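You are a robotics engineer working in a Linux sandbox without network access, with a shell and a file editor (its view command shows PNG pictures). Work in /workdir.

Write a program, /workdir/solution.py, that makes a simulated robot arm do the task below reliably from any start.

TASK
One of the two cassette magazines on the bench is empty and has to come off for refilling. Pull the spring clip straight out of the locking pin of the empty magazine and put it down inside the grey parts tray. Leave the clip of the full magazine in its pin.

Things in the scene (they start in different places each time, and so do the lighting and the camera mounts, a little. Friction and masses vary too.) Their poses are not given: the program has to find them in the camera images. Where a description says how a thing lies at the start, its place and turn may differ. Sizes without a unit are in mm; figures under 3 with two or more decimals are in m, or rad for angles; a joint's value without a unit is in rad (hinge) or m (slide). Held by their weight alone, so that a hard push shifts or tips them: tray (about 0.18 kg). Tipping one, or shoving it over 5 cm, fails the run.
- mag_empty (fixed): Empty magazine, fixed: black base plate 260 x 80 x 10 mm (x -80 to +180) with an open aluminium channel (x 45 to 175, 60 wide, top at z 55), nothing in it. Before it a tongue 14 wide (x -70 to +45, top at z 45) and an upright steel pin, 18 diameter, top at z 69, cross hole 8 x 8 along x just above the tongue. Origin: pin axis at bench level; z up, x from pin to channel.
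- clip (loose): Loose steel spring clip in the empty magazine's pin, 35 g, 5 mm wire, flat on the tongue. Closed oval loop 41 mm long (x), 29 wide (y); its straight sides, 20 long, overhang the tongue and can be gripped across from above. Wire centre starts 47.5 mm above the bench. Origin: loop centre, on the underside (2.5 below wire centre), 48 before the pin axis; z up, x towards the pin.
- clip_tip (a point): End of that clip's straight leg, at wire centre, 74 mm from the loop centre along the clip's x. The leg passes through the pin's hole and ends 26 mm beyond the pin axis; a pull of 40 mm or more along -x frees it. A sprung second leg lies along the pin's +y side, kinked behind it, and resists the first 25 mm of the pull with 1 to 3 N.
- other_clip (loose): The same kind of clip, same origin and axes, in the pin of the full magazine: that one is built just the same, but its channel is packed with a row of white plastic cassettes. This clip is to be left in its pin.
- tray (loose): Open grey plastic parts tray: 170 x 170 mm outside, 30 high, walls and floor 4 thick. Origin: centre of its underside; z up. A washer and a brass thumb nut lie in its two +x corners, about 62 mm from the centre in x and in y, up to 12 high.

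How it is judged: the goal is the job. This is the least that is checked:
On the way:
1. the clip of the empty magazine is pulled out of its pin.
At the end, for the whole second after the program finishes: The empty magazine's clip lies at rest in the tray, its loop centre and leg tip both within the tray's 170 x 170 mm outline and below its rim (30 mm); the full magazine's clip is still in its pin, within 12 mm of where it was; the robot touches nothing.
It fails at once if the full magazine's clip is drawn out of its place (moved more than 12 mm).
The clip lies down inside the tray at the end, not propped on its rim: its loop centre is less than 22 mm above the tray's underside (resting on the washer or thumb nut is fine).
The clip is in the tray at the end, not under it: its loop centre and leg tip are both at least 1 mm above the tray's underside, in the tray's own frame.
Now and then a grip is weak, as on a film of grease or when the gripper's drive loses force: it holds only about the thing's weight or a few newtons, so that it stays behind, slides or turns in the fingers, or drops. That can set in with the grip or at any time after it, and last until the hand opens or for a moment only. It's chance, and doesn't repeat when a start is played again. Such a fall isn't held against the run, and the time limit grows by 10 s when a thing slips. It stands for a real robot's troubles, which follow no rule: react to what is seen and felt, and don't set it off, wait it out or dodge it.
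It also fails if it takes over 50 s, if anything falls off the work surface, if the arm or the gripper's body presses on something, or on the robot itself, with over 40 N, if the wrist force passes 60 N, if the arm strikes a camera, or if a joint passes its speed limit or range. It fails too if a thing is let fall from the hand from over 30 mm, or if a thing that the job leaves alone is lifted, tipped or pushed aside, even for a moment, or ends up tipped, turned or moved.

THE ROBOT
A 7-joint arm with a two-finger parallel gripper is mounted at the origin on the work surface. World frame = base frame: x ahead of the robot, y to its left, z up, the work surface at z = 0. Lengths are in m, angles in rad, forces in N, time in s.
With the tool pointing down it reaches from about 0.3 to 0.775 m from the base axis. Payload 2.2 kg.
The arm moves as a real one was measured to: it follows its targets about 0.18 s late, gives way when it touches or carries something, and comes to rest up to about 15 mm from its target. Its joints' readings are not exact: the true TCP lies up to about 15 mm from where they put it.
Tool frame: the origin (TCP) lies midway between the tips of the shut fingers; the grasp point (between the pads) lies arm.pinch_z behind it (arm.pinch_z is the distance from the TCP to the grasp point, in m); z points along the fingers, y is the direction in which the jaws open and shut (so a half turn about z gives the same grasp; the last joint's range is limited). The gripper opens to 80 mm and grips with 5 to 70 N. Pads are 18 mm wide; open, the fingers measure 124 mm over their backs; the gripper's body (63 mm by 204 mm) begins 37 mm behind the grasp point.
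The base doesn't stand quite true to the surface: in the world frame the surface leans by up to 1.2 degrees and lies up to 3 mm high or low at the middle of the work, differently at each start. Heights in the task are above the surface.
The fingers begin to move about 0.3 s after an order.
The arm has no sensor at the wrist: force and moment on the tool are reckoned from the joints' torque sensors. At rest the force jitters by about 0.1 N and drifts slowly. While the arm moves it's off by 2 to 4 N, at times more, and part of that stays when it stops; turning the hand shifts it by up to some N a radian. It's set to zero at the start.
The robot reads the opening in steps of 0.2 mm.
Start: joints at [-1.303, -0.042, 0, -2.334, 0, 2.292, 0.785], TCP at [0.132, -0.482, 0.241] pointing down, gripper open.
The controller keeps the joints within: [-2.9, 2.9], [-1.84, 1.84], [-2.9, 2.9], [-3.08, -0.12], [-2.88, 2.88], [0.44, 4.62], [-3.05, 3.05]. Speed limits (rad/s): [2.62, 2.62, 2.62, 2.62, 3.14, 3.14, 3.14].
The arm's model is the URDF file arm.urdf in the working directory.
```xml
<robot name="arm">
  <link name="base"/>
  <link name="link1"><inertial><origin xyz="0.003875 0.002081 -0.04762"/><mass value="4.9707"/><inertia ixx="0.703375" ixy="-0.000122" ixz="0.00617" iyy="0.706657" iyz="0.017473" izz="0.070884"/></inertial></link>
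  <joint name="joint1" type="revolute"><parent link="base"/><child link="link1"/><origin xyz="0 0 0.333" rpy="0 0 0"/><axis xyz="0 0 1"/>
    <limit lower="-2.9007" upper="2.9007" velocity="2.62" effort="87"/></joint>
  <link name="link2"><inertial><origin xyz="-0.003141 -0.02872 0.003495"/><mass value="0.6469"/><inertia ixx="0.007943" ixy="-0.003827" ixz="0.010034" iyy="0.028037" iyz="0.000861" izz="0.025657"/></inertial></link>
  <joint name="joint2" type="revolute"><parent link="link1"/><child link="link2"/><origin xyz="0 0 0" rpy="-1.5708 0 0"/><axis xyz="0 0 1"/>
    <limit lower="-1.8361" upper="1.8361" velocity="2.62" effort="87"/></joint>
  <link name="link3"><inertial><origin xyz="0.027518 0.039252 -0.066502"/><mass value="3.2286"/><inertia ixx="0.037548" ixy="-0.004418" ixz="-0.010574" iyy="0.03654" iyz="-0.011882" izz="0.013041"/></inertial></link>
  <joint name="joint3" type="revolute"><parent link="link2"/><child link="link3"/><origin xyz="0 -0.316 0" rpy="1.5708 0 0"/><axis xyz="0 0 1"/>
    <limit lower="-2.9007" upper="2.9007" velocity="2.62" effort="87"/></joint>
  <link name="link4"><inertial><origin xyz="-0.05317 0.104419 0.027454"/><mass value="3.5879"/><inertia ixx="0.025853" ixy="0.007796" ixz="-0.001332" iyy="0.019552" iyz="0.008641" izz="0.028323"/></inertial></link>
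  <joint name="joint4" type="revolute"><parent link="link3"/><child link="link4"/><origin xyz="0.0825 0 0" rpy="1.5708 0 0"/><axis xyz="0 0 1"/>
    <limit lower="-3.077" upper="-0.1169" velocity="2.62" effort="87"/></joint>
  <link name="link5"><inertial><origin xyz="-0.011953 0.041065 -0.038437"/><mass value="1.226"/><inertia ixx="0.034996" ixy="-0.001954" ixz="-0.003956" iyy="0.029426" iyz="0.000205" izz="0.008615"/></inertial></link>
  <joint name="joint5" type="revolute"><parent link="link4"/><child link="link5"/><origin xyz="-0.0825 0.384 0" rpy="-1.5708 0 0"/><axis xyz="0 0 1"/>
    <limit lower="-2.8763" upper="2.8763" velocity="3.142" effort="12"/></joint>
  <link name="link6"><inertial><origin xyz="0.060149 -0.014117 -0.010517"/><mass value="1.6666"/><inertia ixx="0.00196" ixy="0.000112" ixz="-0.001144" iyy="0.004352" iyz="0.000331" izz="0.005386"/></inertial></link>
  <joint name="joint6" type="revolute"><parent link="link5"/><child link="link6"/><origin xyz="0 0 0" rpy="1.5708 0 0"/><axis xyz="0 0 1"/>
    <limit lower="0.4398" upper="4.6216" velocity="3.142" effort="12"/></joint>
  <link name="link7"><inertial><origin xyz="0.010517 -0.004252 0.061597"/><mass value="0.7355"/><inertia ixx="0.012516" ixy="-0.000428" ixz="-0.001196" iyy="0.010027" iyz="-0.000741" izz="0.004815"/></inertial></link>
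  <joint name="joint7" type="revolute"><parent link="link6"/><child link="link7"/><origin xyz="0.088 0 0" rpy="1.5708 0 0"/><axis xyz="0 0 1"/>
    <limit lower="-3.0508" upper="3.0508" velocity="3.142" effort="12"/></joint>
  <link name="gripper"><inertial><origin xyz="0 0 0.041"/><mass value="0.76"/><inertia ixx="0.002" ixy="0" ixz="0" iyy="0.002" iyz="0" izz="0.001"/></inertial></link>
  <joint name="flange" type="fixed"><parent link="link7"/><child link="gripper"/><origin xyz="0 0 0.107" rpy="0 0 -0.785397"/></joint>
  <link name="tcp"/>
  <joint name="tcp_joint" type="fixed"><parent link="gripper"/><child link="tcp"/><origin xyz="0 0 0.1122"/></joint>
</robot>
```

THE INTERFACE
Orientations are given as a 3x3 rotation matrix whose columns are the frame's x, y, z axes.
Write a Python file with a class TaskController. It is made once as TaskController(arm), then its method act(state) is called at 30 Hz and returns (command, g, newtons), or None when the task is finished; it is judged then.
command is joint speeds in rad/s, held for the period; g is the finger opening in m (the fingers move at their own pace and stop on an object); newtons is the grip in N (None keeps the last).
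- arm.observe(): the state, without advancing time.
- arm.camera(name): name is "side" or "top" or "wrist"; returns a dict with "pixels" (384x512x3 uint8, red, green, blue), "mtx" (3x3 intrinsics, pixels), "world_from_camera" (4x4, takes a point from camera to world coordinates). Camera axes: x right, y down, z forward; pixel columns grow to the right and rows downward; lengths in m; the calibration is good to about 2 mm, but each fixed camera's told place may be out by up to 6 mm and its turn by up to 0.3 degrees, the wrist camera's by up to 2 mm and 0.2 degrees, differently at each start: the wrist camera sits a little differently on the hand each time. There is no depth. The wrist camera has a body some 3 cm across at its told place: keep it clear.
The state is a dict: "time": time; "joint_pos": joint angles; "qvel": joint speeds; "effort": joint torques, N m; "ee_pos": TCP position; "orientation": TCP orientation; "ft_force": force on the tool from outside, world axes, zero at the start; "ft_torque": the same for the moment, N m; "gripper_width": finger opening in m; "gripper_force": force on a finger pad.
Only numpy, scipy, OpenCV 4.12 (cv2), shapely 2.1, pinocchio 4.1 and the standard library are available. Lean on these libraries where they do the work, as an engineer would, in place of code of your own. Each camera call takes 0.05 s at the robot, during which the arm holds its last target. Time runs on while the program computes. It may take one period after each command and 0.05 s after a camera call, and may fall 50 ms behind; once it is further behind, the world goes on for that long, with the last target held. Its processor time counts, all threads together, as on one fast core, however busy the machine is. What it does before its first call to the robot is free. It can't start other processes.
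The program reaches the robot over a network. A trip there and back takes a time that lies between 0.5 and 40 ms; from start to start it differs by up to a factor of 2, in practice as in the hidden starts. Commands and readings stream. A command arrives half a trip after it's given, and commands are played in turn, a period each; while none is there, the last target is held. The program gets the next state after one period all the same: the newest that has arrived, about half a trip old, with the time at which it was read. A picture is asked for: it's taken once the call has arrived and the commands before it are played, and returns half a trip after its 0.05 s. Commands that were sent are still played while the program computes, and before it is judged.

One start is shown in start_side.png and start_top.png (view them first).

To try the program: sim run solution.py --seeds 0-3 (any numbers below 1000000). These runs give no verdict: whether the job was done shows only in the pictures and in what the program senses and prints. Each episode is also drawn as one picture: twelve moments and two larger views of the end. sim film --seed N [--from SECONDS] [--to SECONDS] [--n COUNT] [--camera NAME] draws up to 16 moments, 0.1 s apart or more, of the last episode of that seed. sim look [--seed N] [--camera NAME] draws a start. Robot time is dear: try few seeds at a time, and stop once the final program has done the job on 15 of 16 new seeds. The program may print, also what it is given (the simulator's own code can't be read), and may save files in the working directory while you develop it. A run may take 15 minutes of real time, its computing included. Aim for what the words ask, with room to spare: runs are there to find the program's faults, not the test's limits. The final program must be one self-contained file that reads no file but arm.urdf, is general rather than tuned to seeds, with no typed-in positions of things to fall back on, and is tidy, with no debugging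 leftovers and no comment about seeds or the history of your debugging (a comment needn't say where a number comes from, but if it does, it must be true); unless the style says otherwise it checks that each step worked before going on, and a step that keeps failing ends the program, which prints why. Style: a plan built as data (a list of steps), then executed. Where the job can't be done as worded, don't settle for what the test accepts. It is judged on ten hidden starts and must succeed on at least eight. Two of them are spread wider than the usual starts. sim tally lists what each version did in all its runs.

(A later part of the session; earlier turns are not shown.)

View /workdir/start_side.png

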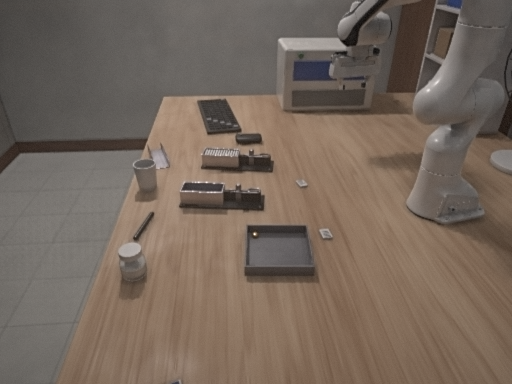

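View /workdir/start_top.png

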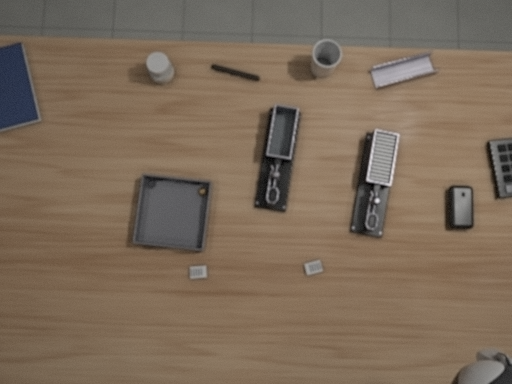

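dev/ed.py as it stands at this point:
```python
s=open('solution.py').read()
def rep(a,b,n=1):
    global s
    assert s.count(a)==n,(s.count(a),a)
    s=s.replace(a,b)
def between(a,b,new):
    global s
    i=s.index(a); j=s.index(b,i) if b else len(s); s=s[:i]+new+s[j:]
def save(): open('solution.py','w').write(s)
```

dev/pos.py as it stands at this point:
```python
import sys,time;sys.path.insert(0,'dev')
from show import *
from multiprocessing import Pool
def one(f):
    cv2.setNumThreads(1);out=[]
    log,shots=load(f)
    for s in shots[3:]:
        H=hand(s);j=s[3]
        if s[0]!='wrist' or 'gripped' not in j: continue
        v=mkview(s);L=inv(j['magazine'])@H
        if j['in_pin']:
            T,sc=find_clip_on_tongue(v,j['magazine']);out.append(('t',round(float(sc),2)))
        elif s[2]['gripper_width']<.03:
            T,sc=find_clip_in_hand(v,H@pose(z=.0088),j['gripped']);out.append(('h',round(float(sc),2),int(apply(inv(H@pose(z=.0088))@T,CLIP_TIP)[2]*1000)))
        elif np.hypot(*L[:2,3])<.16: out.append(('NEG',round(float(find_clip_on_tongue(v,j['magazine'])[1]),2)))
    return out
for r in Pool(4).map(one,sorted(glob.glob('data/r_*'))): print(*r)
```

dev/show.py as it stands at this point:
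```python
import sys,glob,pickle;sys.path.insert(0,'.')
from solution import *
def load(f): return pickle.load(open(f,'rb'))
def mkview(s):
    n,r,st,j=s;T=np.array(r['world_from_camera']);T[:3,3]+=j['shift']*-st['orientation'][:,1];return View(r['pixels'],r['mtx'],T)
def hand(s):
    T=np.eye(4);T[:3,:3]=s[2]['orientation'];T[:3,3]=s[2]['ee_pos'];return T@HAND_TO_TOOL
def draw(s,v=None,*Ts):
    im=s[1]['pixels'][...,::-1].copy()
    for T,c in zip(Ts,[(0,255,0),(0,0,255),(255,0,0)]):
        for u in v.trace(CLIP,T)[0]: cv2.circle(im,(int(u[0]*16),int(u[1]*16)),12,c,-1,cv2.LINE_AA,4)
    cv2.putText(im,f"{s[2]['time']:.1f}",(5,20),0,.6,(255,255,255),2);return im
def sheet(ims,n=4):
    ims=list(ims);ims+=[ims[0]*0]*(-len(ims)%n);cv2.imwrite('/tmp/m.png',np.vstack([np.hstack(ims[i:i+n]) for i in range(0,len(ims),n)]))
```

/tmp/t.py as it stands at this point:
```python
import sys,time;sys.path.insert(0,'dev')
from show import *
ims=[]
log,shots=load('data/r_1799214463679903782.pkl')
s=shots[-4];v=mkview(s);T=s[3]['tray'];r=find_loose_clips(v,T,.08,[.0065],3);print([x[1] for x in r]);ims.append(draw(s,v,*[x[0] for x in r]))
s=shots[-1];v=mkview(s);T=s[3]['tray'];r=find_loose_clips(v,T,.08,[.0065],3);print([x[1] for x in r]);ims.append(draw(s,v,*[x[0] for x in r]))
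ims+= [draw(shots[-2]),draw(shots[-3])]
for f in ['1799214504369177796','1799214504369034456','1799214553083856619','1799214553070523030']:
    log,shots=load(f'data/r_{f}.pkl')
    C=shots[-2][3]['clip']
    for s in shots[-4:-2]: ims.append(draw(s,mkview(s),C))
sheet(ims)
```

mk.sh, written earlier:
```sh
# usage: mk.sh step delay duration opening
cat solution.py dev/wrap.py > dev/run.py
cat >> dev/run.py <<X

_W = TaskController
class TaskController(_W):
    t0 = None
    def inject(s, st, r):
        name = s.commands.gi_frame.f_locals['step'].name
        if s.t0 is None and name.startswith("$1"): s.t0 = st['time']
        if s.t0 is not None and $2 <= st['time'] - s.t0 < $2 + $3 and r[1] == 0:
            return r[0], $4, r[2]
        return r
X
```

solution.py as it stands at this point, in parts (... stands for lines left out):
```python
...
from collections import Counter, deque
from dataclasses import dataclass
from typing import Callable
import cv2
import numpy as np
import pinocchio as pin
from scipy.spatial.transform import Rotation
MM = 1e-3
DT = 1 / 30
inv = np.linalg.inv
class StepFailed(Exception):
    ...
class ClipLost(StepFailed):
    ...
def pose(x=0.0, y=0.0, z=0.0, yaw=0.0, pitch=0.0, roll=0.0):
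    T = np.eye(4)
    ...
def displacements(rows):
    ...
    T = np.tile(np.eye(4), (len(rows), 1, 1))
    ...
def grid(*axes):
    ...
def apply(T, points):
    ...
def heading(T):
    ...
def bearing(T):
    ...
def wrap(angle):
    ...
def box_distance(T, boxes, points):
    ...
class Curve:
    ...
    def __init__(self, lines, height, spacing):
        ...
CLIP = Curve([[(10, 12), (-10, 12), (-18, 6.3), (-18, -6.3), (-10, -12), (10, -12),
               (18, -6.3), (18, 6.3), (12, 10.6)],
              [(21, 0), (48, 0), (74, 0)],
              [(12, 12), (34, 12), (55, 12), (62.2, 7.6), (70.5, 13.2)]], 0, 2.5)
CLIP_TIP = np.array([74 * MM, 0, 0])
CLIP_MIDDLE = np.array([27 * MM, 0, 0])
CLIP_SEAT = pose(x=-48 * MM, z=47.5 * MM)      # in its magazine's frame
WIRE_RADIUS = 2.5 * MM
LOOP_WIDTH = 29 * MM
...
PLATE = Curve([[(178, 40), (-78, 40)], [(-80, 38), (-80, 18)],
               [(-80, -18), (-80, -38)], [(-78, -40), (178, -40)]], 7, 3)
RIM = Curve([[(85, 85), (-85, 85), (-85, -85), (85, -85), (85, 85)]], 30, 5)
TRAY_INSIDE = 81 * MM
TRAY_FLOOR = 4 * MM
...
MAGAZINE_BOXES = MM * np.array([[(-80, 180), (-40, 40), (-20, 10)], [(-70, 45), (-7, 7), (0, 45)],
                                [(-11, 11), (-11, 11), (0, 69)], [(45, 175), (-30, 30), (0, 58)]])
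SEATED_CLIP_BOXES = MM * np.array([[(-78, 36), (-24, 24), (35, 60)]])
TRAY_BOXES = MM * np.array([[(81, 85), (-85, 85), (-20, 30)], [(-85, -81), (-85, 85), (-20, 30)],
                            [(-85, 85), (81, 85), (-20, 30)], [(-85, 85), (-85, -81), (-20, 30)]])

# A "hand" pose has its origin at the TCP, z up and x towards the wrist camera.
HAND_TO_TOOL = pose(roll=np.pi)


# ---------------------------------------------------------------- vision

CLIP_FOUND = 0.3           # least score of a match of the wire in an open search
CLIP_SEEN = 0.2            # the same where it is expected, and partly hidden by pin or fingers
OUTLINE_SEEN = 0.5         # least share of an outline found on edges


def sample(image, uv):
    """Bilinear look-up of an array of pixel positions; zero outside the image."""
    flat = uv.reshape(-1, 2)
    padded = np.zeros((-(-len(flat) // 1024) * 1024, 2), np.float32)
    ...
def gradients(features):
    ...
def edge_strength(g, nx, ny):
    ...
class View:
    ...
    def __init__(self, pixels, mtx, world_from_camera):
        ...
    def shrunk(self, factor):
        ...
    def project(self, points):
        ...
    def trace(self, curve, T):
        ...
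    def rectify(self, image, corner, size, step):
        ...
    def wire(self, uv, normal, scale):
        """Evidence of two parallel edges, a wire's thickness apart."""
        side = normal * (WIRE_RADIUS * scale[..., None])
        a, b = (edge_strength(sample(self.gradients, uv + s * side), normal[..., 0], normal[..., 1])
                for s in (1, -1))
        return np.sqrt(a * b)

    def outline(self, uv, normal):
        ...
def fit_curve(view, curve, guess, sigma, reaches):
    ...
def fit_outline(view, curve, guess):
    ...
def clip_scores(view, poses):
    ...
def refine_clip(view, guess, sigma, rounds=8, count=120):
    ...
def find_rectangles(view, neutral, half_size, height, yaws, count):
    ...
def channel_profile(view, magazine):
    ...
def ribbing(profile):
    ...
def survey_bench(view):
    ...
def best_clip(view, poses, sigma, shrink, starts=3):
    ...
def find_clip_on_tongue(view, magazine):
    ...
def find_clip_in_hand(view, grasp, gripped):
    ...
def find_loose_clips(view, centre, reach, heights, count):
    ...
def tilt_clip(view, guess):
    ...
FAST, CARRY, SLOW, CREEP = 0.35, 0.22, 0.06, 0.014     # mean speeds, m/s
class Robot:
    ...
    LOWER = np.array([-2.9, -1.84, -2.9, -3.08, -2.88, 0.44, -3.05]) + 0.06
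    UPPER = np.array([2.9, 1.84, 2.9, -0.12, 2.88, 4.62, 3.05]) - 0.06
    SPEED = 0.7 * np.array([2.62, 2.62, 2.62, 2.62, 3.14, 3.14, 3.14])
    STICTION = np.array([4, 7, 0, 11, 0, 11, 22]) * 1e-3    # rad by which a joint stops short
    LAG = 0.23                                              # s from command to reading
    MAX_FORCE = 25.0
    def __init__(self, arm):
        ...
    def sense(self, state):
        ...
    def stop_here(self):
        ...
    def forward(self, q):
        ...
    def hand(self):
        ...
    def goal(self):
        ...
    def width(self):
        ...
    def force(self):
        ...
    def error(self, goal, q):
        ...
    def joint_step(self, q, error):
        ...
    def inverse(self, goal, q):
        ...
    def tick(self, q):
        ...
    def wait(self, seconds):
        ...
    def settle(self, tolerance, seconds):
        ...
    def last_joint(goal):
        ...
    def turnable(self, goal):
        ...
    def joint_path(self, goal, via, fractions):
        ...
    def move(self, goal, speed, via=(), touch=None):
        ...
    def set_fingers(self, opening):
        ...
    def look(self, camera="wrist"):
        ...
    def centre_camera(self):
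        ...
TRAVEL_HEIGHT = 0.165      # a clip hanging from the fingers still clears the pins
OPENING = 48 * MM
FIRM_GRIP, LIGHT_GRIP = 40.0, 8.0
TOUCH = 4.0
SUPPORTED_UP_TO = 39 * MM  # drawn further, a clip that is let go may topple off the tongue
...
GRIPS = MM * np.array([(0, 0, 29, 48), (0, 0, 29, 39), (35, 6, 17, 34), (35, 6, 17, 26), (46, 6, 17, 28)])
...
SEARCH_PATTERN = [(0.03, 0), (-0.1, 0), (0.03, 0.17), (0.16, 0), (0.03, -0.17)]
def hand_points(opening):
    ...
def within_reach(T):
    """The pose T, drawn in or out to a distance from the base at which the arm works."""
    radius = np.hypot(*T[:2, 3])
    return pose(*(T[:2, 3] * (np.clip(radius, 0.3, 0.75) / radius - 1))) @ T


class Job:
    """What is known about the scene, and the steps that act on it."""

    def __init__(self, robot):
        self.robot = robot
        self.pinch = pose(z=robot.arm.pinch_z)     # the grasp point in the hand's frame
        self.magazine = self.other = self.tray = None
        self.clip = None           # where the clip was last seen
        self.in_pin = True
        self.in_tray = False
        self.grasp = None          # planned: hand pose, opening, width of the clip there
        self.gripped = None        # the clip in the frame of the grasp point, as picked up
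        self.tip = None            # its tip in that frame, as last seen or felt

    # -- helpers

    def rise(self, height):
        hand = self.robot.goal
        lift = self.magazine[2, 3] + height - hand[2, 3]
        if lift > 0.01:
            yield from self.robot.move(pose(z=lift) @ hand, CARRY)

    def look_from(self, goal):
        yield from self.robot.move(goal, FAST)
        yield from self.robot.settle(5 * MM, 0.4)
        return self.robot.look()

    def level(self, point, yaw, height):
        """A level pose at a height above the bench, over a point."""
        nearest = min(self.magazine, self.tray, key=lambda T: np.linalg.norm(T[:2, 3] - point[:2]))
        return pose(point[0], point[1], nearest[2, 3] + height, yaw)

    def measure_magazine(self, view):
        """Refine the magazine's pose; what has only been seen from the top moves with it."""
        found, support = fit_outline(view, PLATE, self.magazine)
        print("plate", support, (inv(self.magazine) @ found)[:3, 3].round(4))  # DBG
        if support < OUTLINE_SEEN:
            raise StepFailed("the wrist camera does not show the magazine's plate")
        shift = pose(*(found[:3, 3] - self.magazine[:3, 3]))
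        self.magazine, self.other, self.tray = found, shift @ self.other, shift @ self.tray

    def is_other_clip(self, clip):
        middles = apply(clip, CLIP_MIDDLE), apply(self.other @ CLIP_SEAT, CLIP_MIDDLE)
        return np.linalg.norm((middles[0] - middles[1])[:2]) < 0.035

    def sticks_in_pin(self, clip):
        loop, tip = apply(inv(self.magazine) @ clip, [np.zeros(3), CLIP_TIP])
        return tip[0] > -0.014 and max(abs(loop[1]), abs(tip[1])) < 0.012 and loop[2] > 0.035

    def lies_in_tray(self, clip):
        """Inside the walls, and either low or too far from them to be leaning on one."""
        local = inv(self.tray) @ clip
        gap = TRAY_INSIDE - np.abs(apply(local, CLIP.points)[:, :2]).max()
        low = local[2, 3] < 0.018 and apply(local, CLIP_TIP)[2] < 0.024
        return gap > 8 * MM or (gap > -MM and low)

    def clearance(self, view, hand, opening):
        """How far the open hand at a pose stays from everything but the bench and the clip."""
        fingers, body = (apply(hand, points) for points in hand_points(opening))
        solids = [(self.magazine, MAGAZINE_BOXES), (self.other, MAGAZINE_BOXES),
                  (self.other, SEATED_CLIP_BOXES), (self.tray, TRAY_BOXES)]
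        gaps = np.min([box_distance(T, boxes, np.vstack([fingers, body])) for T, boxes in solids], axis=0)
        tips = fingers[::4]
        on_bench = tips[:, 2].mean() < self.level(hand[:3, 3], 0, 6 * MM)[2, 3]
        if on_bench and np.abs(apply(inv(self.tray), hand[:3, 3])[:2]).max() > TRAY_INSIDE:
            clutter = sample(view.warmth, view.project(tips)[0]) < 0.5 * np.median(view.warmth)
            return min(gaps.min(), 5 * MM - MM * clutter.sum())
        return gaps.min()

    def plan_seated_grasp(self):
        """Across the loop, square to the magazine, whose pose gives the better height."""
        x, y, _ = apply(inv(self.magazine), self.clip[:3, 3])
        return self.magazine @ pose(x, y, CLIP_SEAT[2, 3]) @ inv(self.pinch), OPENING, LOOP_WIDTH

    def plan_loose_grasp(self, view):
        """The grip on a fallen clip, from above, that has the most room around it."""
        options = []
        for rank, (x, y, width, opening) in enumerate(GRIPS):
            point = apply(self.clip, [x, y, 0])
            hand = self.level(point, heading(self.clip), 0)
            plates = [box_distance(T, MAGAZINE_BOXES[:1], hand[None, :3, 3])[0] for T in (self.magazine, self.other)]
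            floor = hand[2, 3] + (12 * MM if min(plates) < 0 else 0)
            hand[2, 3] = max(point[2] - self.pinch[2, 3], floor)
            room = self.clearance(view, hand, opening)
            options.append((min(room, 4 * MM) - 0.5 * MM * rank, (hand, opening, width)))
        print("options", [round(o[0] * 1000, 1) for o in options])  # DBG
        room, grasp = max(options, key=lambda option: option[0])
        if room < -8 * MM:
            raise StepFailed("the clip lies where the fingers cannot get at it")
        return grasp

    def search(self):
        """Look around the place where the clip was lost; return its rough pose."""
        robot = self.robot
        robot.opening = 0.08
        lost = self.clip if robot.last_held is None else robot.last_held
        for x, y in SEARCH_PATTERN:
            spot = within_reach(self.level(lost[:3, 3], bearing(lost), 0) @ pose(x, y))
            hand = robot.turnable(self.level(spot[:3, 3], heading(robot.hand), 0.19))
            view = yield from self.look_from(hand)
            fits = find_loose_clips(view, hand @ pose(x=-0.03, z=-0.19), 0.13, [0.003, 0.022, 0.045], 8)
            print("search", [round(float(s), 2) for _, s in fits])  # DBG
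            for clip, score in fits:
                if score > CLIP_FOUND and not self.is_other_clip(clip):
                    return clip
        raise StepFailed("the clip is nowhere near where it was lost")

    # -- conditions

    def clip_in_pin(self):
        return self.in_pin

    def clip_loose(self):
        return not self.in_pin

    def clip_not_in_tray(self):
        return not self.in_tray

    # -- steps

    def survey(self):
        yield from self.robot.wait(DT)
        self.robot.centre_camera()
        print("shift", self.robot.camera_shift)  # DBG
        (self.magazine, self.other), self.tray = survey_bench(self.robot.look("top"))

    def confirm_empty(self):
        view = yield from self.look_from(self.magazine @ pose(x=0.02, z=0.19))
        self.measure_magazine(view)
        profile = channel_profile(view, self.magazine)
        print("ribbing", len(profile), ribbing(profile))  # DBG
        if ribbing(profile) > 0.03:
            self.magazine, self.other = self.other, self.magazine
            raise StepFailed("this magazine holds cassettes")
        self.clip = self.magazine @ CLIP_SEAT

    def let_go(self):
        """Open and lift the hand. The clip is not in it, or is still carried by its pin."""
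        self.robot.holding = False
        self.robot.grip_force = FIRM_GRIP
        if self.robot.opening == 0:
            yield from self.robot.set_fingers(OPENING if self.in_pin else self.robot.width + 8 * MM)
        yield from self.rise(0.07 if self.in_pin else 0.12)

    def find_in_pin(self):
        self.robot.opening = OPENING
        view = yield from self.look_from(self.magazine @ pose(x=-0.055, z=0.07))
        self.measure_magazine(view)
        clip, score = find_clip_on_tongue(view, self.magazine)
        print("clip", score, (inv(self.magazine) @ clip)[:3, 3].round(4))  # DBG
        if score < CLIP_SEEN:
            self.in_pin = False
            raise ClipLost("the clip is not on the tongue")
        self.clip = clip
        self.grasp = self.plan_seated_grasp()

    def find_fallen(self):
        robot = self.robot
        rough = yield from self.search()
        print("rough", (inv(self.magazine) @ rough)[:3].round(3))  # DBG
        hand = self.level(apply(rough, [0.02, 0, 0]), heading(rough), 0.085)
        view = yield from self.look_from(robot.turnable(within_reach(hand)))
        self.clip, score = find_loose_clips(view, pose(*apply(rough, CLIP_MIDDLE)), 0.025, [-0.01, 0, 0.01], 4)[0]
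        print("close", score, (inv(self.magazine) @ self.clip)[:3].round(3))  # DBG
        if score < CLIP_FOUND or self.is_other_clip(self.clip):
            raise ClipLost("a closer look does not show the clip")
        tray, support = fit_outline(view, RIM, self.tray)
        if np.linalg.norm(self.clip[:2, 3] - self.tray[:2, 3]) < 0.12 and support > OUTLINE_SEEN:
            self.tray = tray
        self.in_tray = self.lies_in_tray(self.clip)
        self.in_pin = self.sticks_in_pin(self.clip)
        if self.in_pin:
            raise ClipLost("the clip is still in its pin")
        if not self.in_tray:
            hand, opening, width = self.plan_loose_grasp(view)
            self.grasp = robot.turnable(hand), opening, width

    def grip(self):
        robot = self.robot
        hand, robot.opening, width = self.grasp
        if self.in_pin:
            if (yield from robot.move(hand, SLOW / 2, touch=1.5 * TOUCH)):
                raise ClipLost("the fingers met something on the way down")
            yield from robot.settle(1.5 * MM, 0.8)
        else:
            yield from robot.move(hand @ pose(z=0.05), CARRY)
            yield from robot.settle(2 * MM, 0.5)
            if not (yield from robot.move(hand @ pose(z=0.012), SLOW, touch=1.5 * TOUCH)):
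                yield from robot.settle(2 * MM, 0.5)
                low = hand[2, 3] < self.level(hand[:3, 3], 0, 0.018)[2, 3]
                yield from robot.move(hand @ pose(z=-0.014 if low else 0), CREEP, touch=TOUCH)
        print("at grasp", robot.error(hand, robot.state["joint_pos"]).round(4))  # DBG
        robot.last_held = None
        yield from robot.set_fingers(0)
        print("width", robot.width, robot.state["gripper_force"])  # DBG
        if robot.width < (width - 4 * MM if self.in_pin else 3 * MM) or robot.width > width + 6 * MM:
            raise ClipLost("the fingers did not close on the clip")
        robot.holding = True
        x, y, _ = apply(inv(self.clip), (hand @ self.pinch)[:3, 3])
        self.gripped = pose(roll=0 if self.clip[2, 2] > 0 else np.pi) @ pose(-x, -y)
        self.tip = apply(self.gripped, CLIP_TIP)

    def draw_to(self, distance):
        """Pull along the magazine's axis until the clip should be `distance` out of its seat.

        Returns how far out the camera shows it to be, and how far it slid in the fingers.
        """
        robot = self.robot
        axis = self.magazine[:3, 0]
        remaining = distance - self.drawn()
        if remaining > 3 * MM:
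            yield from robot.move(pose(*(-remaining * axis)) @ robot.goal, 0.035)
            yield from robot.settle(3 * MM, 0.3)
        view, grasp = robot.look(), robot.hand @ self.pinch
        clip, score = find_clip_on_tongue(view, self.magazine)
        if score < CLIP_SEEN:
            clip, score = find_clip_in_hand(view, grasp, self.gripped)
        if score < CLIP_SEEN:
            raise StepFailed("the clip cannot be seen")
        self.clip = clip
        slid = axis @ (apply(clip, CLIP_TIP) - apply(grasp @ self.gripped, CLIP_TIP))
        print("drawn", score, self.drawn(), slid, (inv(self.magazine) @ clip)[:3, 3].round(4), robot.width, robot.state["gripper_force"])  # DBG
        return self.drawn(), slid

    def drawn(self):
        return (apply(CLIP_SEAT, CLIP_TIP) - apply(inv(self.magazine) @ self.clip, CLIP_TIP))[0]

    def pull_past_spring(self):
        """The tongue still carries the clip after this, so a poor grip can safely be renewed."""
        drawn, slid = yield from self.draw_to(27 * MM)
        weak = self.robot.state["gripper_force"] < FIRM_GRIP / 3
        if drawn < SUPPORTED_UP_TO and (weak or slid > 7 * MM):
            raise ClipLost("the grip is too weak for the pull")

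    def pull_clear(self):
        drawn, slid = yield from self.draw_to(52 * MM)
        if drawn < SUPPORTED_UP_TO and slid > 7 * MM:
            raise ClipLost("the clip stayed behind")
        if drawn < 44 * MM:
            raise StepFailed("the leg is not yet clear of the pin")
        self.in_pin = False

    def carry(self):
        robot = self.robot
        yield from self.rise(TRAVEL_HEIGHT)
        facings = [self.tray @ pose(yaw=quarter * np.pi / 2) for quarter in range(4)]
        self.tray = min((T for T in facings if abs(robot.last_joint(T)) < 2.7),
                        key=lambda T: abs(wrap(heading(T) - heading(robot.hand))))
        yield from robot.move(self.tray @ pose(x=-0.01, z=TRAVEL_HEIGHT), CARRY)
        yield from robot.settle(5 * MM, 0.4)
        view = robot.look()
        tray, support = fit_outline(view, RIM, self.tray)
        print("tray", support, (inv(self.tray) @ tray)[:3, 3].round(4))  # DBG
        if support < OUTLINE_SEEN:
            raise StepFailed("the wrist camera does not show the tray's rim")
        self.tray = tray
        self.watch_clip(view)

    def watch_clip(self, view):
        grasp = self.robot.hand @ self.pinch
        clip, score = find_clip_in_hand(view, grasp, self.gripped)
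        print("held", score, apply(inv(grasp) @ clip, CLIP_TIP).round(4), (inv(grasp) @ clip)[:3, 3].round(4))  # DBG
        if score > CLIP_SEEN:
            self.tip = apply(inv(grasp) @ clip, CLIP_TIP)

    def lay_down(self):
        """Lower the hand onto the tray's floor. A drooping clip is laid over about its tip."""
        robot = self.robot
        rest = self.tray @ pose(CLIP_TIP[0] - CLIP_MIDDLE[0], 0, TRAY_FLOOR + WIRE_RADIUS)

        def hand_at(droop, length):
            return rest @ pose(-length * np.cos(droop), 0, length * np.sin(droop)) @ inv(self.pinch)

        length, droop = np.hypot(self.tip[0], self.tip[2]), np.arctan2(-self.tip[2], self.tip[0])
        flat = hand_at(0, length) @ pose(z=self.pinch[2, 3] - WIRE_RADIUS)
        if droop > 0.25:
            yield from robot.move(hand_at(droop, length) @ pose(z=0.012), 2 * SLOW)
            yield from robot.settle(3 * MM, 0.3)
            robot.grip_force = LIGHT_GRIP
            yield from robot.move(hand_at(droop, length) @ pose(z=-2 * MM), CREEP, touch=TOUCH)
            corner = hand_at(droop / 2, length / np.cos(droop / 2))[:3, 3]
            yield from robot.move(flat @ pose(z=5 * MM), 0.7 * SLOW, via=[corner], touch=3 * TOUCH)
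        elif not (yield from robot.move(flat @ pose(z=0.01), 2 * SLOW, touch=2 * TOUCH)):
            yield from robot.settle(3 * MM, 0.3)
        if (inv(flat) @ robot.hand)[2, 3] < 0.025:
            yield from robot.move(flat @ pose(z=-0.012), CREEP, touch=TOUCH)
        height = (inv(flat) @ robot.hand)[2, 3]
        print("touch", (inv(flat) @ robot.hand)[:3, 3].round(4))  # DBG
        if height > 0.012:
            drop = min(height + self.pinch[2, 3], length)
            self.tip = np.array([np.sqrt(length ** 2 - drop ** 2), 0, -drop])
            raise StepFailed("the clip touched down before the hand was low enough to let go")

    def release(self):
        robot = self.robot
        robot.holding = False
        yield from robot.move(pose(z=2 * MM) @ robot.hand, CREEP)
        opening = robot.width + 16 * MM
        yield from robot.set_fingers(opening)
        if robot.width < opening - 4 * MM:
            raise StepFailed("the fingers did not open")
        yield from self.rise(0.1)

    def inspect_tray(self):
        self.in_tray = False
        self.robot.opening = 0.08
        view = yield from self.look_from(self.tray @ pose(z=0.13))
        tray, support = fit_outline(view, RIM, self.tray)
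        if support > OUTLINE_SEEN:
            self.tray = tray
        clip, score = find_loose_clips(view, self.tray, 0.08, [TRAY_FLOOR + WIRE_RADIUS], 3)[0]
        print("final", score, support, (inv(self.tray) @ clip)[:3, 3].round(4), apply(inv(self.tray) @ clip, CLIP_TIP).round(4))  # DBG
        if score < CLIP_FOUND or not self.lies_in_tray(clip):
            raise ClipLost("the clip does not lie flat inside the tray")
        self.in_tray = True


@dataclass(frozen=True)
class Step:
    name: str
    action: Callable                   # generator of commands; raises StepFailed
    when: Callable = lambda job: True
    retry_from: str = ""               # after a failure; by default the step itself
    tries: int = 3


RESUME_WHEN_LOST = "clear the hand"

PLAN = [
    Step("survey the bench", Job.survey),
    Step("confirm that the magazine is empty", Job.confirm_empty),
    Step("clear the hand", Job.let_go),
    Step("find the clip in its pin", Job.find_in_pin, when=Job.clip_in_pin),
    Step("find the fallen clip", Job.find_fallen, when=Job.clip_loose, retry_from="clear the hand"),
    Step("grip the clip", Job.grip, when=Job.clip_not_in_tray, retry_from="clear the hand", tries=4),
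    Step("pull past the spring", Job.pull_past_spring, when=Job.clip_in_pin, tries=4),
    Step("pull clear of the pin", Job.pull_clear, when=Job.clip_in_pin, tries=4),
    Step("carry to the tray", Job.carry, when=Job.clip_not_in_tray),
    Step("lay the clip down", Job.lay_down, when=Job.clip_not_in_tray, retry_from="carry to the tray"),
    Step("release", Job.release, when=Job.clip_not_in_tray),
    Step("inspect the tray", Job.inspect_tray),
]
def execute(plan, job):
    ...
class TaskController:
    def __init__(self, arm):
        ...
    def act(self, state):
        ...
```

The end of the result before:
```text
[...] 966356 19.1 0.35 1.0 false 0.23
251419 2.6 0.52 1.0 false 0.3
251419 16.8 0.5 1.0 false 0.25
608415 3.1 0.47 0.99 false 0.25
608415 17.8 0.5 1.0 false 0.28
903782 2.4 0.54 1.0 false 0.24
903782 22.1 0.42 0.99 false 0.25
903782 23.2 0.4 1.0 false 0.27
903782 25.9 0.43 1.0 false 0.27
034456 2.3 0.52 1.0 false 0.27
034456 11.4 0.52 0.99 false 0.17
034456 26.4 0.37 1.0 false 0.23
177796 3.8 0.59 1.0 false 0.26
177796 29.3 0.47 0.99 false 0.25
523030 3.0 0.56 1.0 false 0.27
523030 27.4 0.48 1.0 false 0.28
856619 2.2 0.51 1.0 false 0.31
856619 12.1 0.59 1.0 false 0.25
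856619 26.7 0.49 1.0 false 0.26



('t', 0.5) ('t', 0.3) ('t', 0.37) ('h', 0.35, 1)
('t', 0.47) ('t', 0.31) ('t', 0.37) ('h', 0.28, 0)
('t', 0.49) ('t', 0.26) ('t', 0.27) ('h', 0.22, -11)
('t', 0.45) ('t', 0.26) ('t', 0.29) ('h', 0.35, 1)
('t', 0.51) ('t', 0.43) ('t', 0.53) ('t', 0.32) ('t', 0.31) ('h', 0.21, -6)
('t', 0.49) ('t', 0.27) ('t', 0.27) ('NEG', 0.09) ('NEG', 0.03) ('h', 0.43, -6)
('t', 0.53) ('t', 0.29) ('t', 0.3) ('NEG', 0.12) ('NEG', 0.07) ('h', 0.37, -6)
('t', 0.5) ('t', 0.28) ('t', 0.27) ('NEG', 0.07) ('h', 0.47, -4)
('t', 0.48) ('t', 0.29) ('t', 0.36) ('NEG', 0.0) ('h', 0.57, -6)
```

```bash
cd /workdir; python3 - <<'E'
import sys;sys.path.insert(0,'dev')
from ed import *
rep('''        """Evidence of two parallel edges, a wire's thickness apart."""''','''        """Evidence of two parallel edges, a wire's thickness apart; slight outside the picture."""''')
rep('''        return np.sqrt(a * b)

    def outline''','''        return np.where(sample(self.grey, uv) > 0, np.sqrt(a * b), 0.13)

    def outline''')
between("CLIP_FOUND = ","OUTLINE_SEEN",'''CLIP_CERTAIN = 0.4         # score of a match of the wire that ends a search
CLIP_FOUND = 0.3           # least score in an open search
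CLIP_SEEN = 0.22           # least score where the clip is expected
''')
between("        for x, y in SEARCH_PATTERN","    # -- conditions",'''        best, best_score = None, CLIP_FOUND
        for x, y in SEARCH_PATTERN:
            spot = within_reach(self.level(lost[:3, 3], bearing(lost), 0) @ pose(x, y))
            hand = robot.turnable(self.level(spot[:3, 3], heading(robot.hand), 0.19))
            view = yield from self.look_from(hand)
            fits = find_loose_clips(view, hand @ pose(x=-0.03, z=-0.19), 0.13, [0.003, 0.022, 0.045], 10)
            print("search", [round(float(s), 2) for _, s in fits])  # DBG
            for clip, score in fits:
                if score > best_score and not self.is_other_clip(clip):
                    best, best_score = clip, score
            if best_score > CLIP_CERTAIN:
                break
        if best is None:
            raise StepFailed("the clip is nowhere near where it was lost")
        return best

''')
rep("if score < CLIP_FOUND or not self.lies","if score < CLIP_SEEN or not self.lies")
rep("[TRAY_FLOOR + WIRE_RADIUS], 3)","[TRAY_FLOOR + WIRE_RADIUS], 6)")
save()
E
python3 dev/pos.py
sh dev/mk.sh "carry" 0.6 0.45 0.0289; sim run dev/run.py --seeds 12 | grep -v '^ *ok'
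sh dev/mk.sh "pull clear" 0.35 0.6 0.04; sim run dev/run.py --seeds 13 | grep -v '^ *ok'
sh dev/mk.sh "carry" 1.6 0.3 0.04; sim run dev/run.py --seeds 14-15 | grep -v '^ *ok'
```

```text



('t', 0.5) ('t', 0.36) ('t', 0.38) ('h', 0.43, 0)
('t', 0.47) ('t', 0.36) ('t', 0.39) ('h', 0.3, -2)
('t', 0.49) ('t', 0.33) ('t', 0.34) ('h', 0.37, -3)
('t', 0.45) ('t', 0.29) ('t', 0.33) ('h', 0.39, 0)
('t', 0.51) ('t', 0.46) ('t', 0.53) ('t', 0.37) ('t', 0.36) ('h', 0.29, -7)
('t', 0.49) ('t', 0.35) ('t', 0.35) ('NEG', 0.09) ('NEG', 0.13) ('h', 0.43, -6)
('t', 0.53) ('t', 0.35) ('t', 0.41) ('NEG', 0.12) ('NEG', 0.13) ('h', 0.37, -10)
('t', 0.5) ('t', 0.38) ('t', 0.36) ('NEG', 0.1) ('h', 0.47, -4)
('t', 0.48) ('t', 0.33) ('t', 0.4) ('NEG', 0.13) ('h', 0.57, -6)
seed 12: ran (28.32 s, 1.01 s of it while the program computed)
  peaks (forces smoothed over 0.04 s; joint_speed as a share of its limit): {'wrist_N': 10.11, 'joint_speed': 0.65}
  printed:
    data/r_1799214702728304073.pkl
    shift 0.0
    plate 0.8928571428571429 [ 0.0104 -0.0139  0.0137]
    ribbing 53 0.0054330034
    plate 0.9891304347826086 [-0.0049  0.0045 -0.0029]
    clip 0.5601074456433696 [-0.0481  0.0009  0.0477]
    at grasp [-0.0009 -0.0002 -0.0011 -0.0006  0.0017 -0.0008]
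    width 0.027788999999999998 40.11940175376367
    drawn 0.34072941509337507 0.02346267985110076 0.00011761717482998931 [-0.0714  0.0011  0.0494] 0.027788999999999998 40.13627981330501
    drawn 0.3808714608604881 0.055614890865315694 -0.0005246968811638656 [-0.1036  0.0002  0.0467] 0.027788999999999998 40.11469019562355
    10.6 s: 'carry to the tray' failed: the clip slipped out of the fingers
    search [0.52, 0.46, 0.46, 0.42, 0.41, 0.38, 0.37, 0.36, 0.33, 0.33]
    rough [[-0.046 -0.999  0.025 -0.097]
     [-0.999  0.046 -0.012  0.184]
     [ 0.011 -0.026 -1.     0.004]]
    close 0.5409995422293676 [[-0.053 -0.997 -0.061 -0.099]
     [-0.997  0.056 -0.05   0.189]
     [ 0.053  0.058 -0.997  0.001]]
    options [np.float64(-1.9), np.float64(-2.3), np.float64(2.3), 2.5, 2.0]
    at grasp [-0.0006  0.0003  0.0038  0.0001  0.0022  0.0001]
    width 0.015071999999999999 39.45896476507187
    tray 0.9306930693069307 [0.0053 0.0043 0.0004]
    held 0.21498729006941453 [ 0.0312  0.0074 -0.0169] [-0.0415  0.0047 -0.0034]
    touch [ 0.0004 -0.0024 -0.0009]
    final 0.3758201880834799 0.9485294117647058 [-0.028   0.0073 -0.002 ] [ 0.0459  0.01   -0.0041]
    26.7 s: done, the clip lies in the tray.
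seed 12 drawn, picture: /workdir/pics/film_32_12.png
1 run
seed 13: ran (28.65 s, 1.07 s of it while the program computed)
  peaks (forces smoothed over 0.04 s; joint_speed as a share of its limit): {'wrist_N': 7.51, 'joint_speed': 0.46}
  printed:
    data/r_1799214738485889819.pkl
    shift 0.00020000000000000226
    plate 0.9863945578231292 [-0.001  -0.0199  0.0116]
    ribbing 64 0.0038528568
    plate 0.9891304347826086 [-0.0042  0.0056 -0.0038]
    clip 0.5208395654655554 [-0.0464  0.0001  0.0487]
    at grasp [-0.0001 -0.0009 -0.0004 -0.0078  0.0038  0.0139]
    width 0.027788999999999998 39.98839674924966
    drawn 0.3330574450908308 0.026042490947870034 -0.002418841108013431 [-0.074  -0.0016  0.047 ] 0.027788999999999998 40.01320149429375
    9.2 s: 'pull clear of the pin' failed: the clip cannot be seen
    9.6 s: 'pull clear of the pin' failed: the clip slipped out of the fingers
    plate 0.8888888888888888 [0.0008 0.0002 0.0004]
    clip 0.06336975550419137 [-0.0432  0.0046  0.0437]
    11.6 s: 'find the clip in its pin' failed: the clip is not on the tongue
    search [0.5, 0.5, 0.48, 0.45, 0.36, 0.34, 0.34, 0.33, 0.29, 0.27]
    rough [[ 0.905  0.419  0.081 -0.11 ]
     [ 0.413 -0.908  0.074  0.017]
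     [ 0.105 -0.034 -0.994  0.001]]
    close 0.4728680033219373 [[ 0.908  0.38   0.176 -0.109]
     [ 0.388 -0.921 -0.011  0.021]
     [ 0.157  0.078 -0.984  0.005]]
    options [np.float64(1.7), np.float64(1.2), np.float64(-7.1), np.float64(-7.4), np.float64(-7.7)]
    at grasp [ 0.0018 -0.0009  0.0012 -0.0037 -0.0095  0.0025]
    width 0.027632 39.832419622689486
    tray 0.96 [0.0124 0.0073 0.0013]
    held 0.33627488347577983 [0.0733 0.0006 0.0055] [ 0.0002 -0.001  -0.0061]
    touch [ 0.0009 -0.0001 -0.0018]
    final 0.4336193393849684 0.9485294117647058 [-0.0175 -0.0053  0.0019] [ 0.0565 -0.0058 -0.0002]
    27.1 s: done, the clip lies in the tray.
seed 13 drawn, picture: /workdir/pics/film_33_13.png
1 run
seed 14: ran (28.0 s, 3.02 s of it while the program computed)
  peaks (forces smoothed over 0.04 s; joint_speed as a share of its limit): {'wrist_N': 6.47, 'joint_speed': 0.62}
  printed:
    data/r_1799214776754136600.pkl
    shift -0.0005000000000000004
    plate 0.9444444444444444 [ 0.0064 -0.0183  0.0095]
    ribbing 58 0.0030500516
    plate 0.989010989010989 [-0.0043  0.0044 -0.0036]
    clip 0.46484537785496993 [-0.0478  0.0011  0.0489]
    at grasp [-0.0012 -0.0004 -0.0008  0.0001  0.0007 -0.0018]
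    width 0.027788999999999998 39.943915246403776
    drawn 0.3280617993596537 0.028355247332141745 -0.0010381265130420642 [-0.0763  0.0004  0.0493] 0.027788999999999998 39.943926579435356
    drawn 0.3324821022429433 0.05238664014446448 -0.0016769889560997121 [-0.1004 -0.0003  0.0491] 0.027788999999999998 39.924392275570426
    11.2 s: 'carry to the tray' failed: the clip slipped out of the fingers
    search [0.4, 0.37, 0.34, 0.24, 0.23, 0.23, 0.22, 0.21, 0.21, 0.21]
    search [0.21, 0.21, 0.21, 0.2, 0.2, 0.19, 0.18, 0.18, 0.18, 0.17]
    search [0.24, 0.23, 0.23, 0.23, 0.21, 0.2, 0.2, 0.2, 0.19, 0.17]
    search [0.38, 0.37, 0.26, 0.26, 0.26, 0.24, 0.24, 0.24, 0.23, 0.22]
    search [0.47, 0.46, 0.38, 0.37, 0.34, 0.32, 0.31, 0.28, 0.28, 0.27]
    rough [[ 0.566  0.81  -0.154  0.119]
     [ 0.817 -0.576 -0.023 -0.252]
     [-0.107 -0.113 -0.988  0.018]]
    close 0.27938846808185663 [[ 0.602  0.798  0.016  0.121]
     [ 0.796 -0.602  0.068 -0.239]
     [ 0.064 -0.028 -0.998  0.015]]
    21.6 s: 'find the fallen clip' failed: a closer look does not show the clip
    search [0.48, 0.45, 0.37, 0.31, 0.29, 0.29, 0.28, 0.27, 0.23, 0.15]
    rough [[ 0.578  0.814  0.055  0.123]
     [ 0.811 -0.58   0.073 -0.245]
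     [ 0.091  0.002 -0.996  0.017]]
    close 0.30529407104064266 [[ 0.569  0.822 -0.03   0.122]
     [ 0.822 -0.568  0.037 -0.244]
     [ 0.014 -0.045 -0.999  0.008]]
    final 0.395668104603395 0.9705882352941176 [-0.0071 -0.0475 -0.0016] [ 0.0296  0.0168 -0.0034]
    26.4 s: done, the clip lies in the tray.
seed 15: ran (29.93 s, 1.03 s of it while the program computed)
  peaks (forces smoothed over 0.04 s; joint_speed as a share of its limit): {'wrist_N': 9.49, 'joint_speed': 0.56}
  printed:
    data/r_1799214776656928831.pkl
    shift -0.002250000000000002
    plate 1.0 [ 0.0062 -0.0011  0.01  ]
    ribbing 55 0.0056694024
    plate 0.978021978021978 [-0.0044  0.004   0.0005]
    clip 0.473656148897364 [-0.0475 -0.0004  0.0484]
    at grasp [-0.0001  0.     -0.0007  0.0012  0.0013 -0.0012]
    width 0.027788999999999998 39.99988487921655
    drawn 0.34024928048320885 0.023242509592604627 -0.0010477880425240054 [-0.0712  0.0008  0.0488] 0.027788999999999998 40.00108465785161
    drawn 0.369903690155973 0.057603834686916405 -0.0018692268193020074 [-0.1056  0.0011  0.0473] 0.027788999999999998 39.99962063273415
    12.5 s: 'carry to the tray' failed: the clip slipped out of the fingers
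    search [0.49, 0.46, 0.41, 0.41, 0.41, 0.39, 0.26, 0.25, 0.25, 0.22]
    rough [[ 0.992 -0.027 -0.124 -0.02 ]
     [ 0.025  1.    -0.011 -0.302]
     [ 0.124  0.008  0.992 -0.007]]
    close 0.46440215354483927 [[ 0.99   0.005 -0.142 -0.016]
     [-0.005  1.     0.001 -0.297]
     [ 0.142 -0.001  0.99   0.002]]
    options [np.float64(-5.2), np.float64(-5.7), np.float64(-12.0), np.float64(-12.5), np.float64(-13.0)]
    at grasp [ 0.0017 -0.0006  0.0077 -0.0016 -0.0083  0.0007]
    width 0.027788999999999998 40.15944764671076
    tray 0.7941176470588235 [ 0.0051 -0.0117 -0.0069]
    held 0.2971784921744618 [ 0.0711 -0.0005  0.0047] [-0.0021 -0.0001 -0.0065]
    touch [-0.0002 -0.0005 -0.0021]
    final 0.46740842941691557 0.9558823529411765 [-0.0212 -0.0039  0.005 ] [ 0.0528 -0.0047  0.0062]
    28.4 s: done, the clip lies in the tray.
seed 14 drawn, picture: /workdir/pics/film_35_14.png
seed 15 drawn, picture: /workdir/pics/film_35_15.png
2 run
```

```bash
cd /workdir; cat > /tmp/t.py <<'E'
import sys,time;sys.path.insert(0,'dev')
from show import *
ims=[]
for f,idx in [('1799214776754136600',(-9,-5,-4,-1)),('1799214702728304073',(-4,-3,-2,-1)),('1799214776656928831',(-4,-3,-2,-1))]:
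    log,shots=load(f'data/r_{f}.pkl')
    for i in idx: ims.append(draw(shots[i]))
sheet(ims)
E
python3 /tmp/t.py; sim tally
```

View /tmp/m.png

View /workdir/pics/film_35_15.png

```text
version 1, dev/probe0.py: 2 runs, on seeds 0-1; peak wrist force 0 N, highest fall 0 mm, largest shift of a thing to be left alone 0 mm
version 2, dev/probe0.py: 14 runs, on seeds 2-15; peak wrist force 0 N, highest fall 0 mm, largest shift of a thing to be left alone 0 mm
version 3, dev/probe1.py: 3 runs, on seeds 0-2; peak wrist force 2 N, highest fall 0 mm, largest shift of a thing to be left alone 0 mm
version 4, dev/run.py: 3 runs, on seeds 0-2; peak wrist force 11 N, highest fall 4 mm, largest shift of a thing to be left alone 7 mm
version 5, dev/run.py: 4 runs, on seeds 3-6; peak wrist force 12 N, highest fall 3 mm, largest shift of a thing to be left alone 6 mm
version 6, dev/run.py: 1 runs, on seeds 7; peak wrist force 7 N, highest fall 2 mm, largest shift of a thing to be left alone 5 mm
version 7, dev/run.py: 2 runs, on seeds 8-9; peak wrist force 11 N, highest fall 14 mm, largest shift of a thing to be left alone 1 mm
version 8, dev/run.py: 2 runs, on seeds 10-11; peak wrist force 11 N, highest fall 151 mm, largest shift of a thing to be left alone 0 mm
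version 9, dev/run.py: 1 runs, on seeds 12; peak wrist force 10 N, highest fall 65 mm, largest shift of a thing to be left alone 2 mm
version 10, dev/run.py: 1 runs, on seeds 13; peak wrist force 8 N, highest fall 9 mm, largest shift of a thing to be left alone 4 mm
version 11, dev/run.py: 2 runs, on seeds 14-15; peak wrist force 10 N, highest fall 149 mm, largest shift of a thing to be left alone 2 mm
The program as it stands hasn't run.
```

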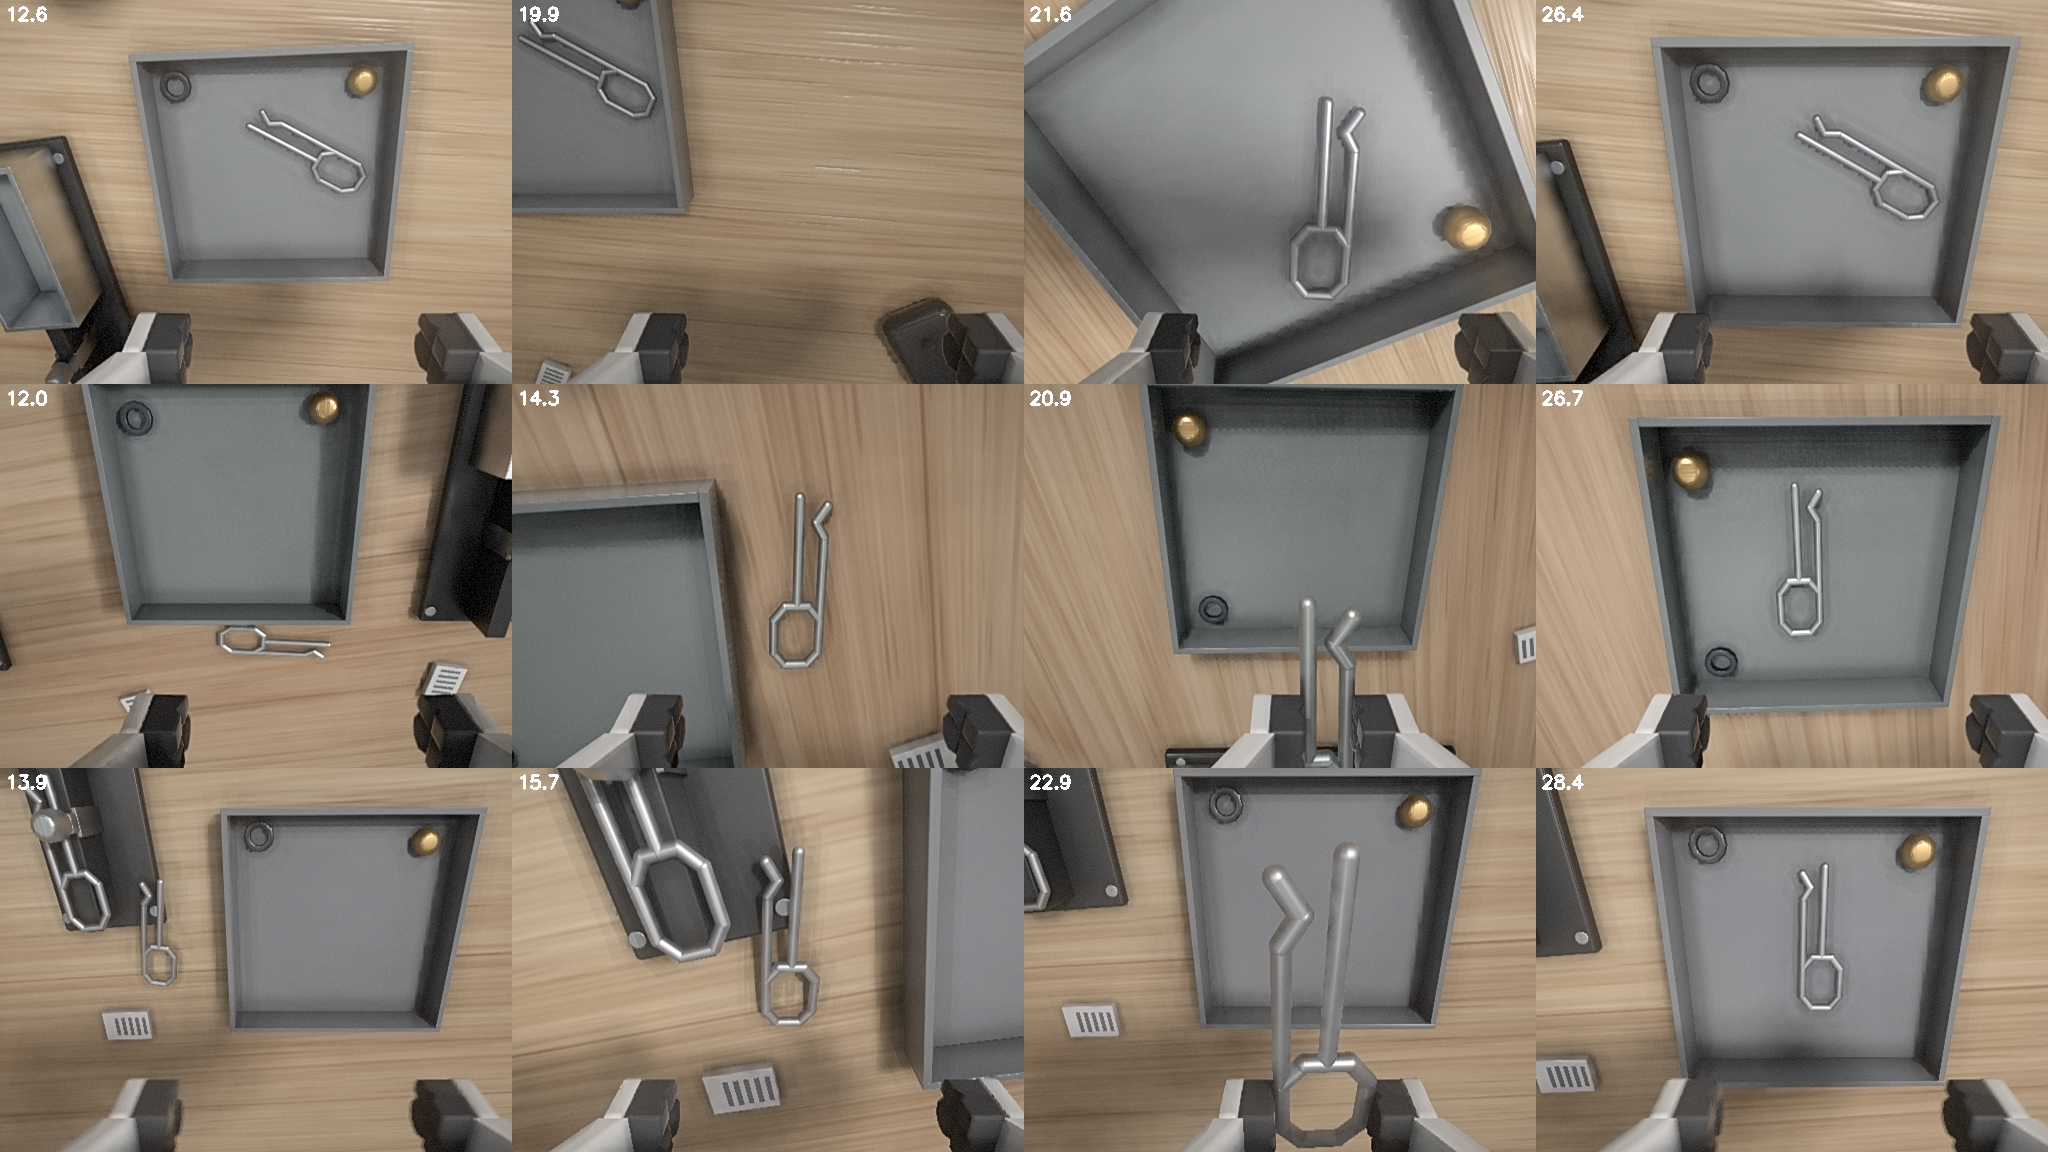

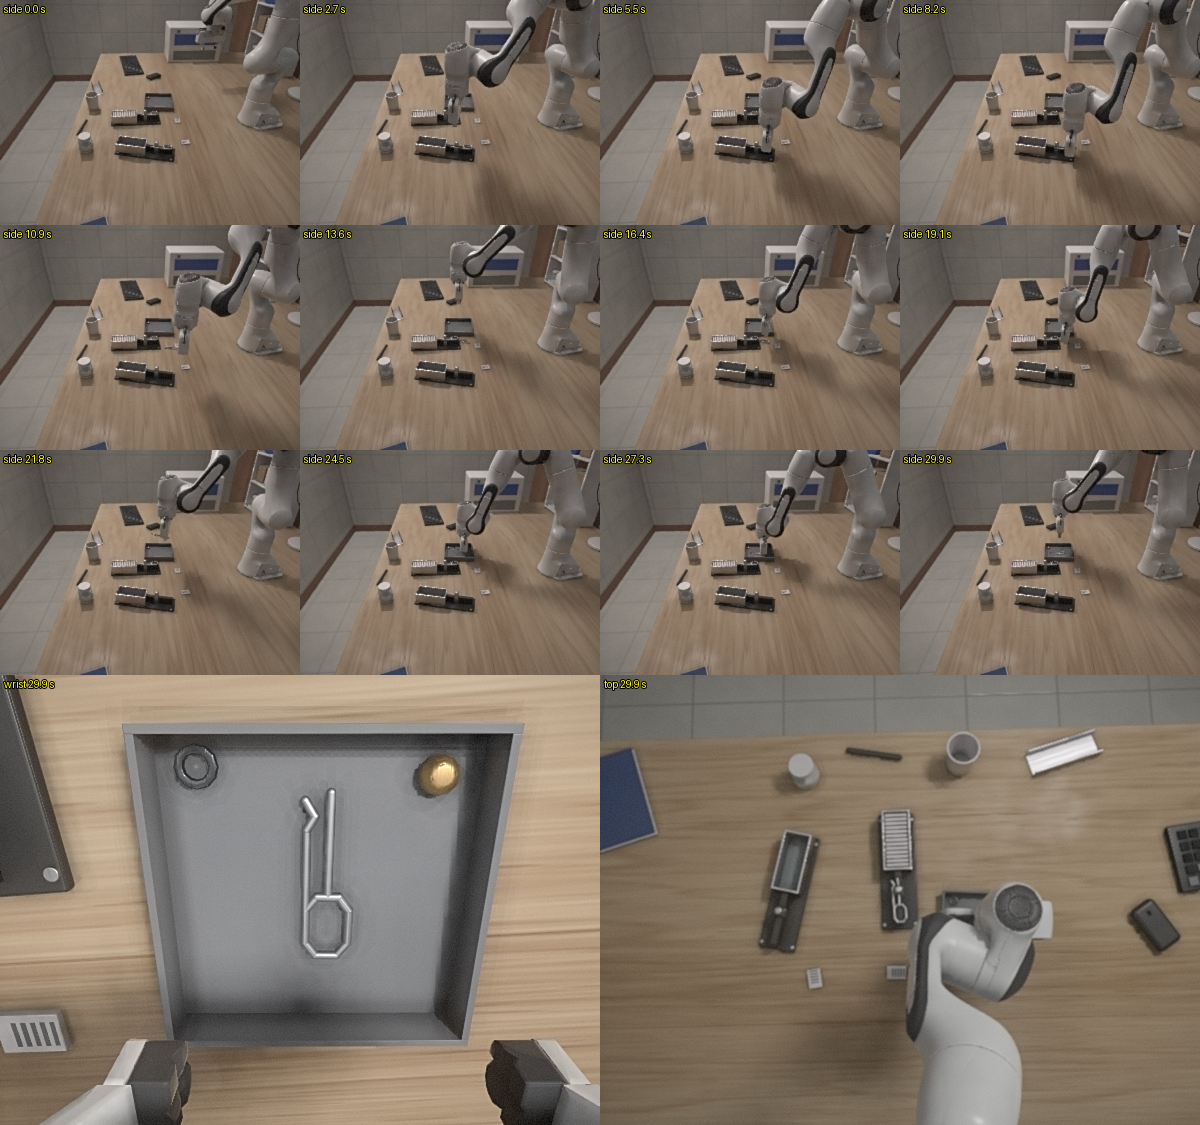

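```bash
cd /workdir; cat > dev/shift.py <<'E'
import sys,time;sys.path.insert(0,'dev')
from show import *
for f in sorted(glob.glob('data/r_*'))[int(sys.argv[1]):]:
    log,shots=load(f);s=shots[-1];T0=s[3]['tray'];T,sup=fit_outline(mkview(s),RIM,T0);D=inv(T0)@T
    print(f[-10:],(D[:3,3]*1000).round(1),round(np.degrees(heading(D)),1))
E
python3 dev/shift.py 0
```

```text
407938.pkl [ 1.2 -4.9 -0.2] 1.9
108934.pkl [-1.1  9.7 -0.4] -1.6
382797.pkl [ 0.9 -5.9 -0.1] 1.8
389345.pkl [-0.9  7.3 -0.1] -1.4
966356.pkl [ 0.  -1.7 -0.3] 0.9
251419.pkl [-0.2 -5.   0.1] 1.2
608415.pkl [-1.1 -6.4 -0.4] 1.0
903782.pkl [ 0.9 -1.2  0.4] -0.2
034456.pkl [1.4 0.1 0. ] 0.1
177796.pkl [ 0.8 -0.1 -0.3] 0.7
523030.pkl [-0.4  0.7 -0.8] 0.2
856619.pkl [-0.8  0.7 -0.5] 0.1
304073.pkl [-0.4  0.8  0.2] 0.2
889819.pkl [-1.2  5.8 -0.3] -0.9
928831.pkl [-0.2  1.  -0.4] 0.1
136600.pkl [ 0.7 -0.1  1. ] -0.0
```

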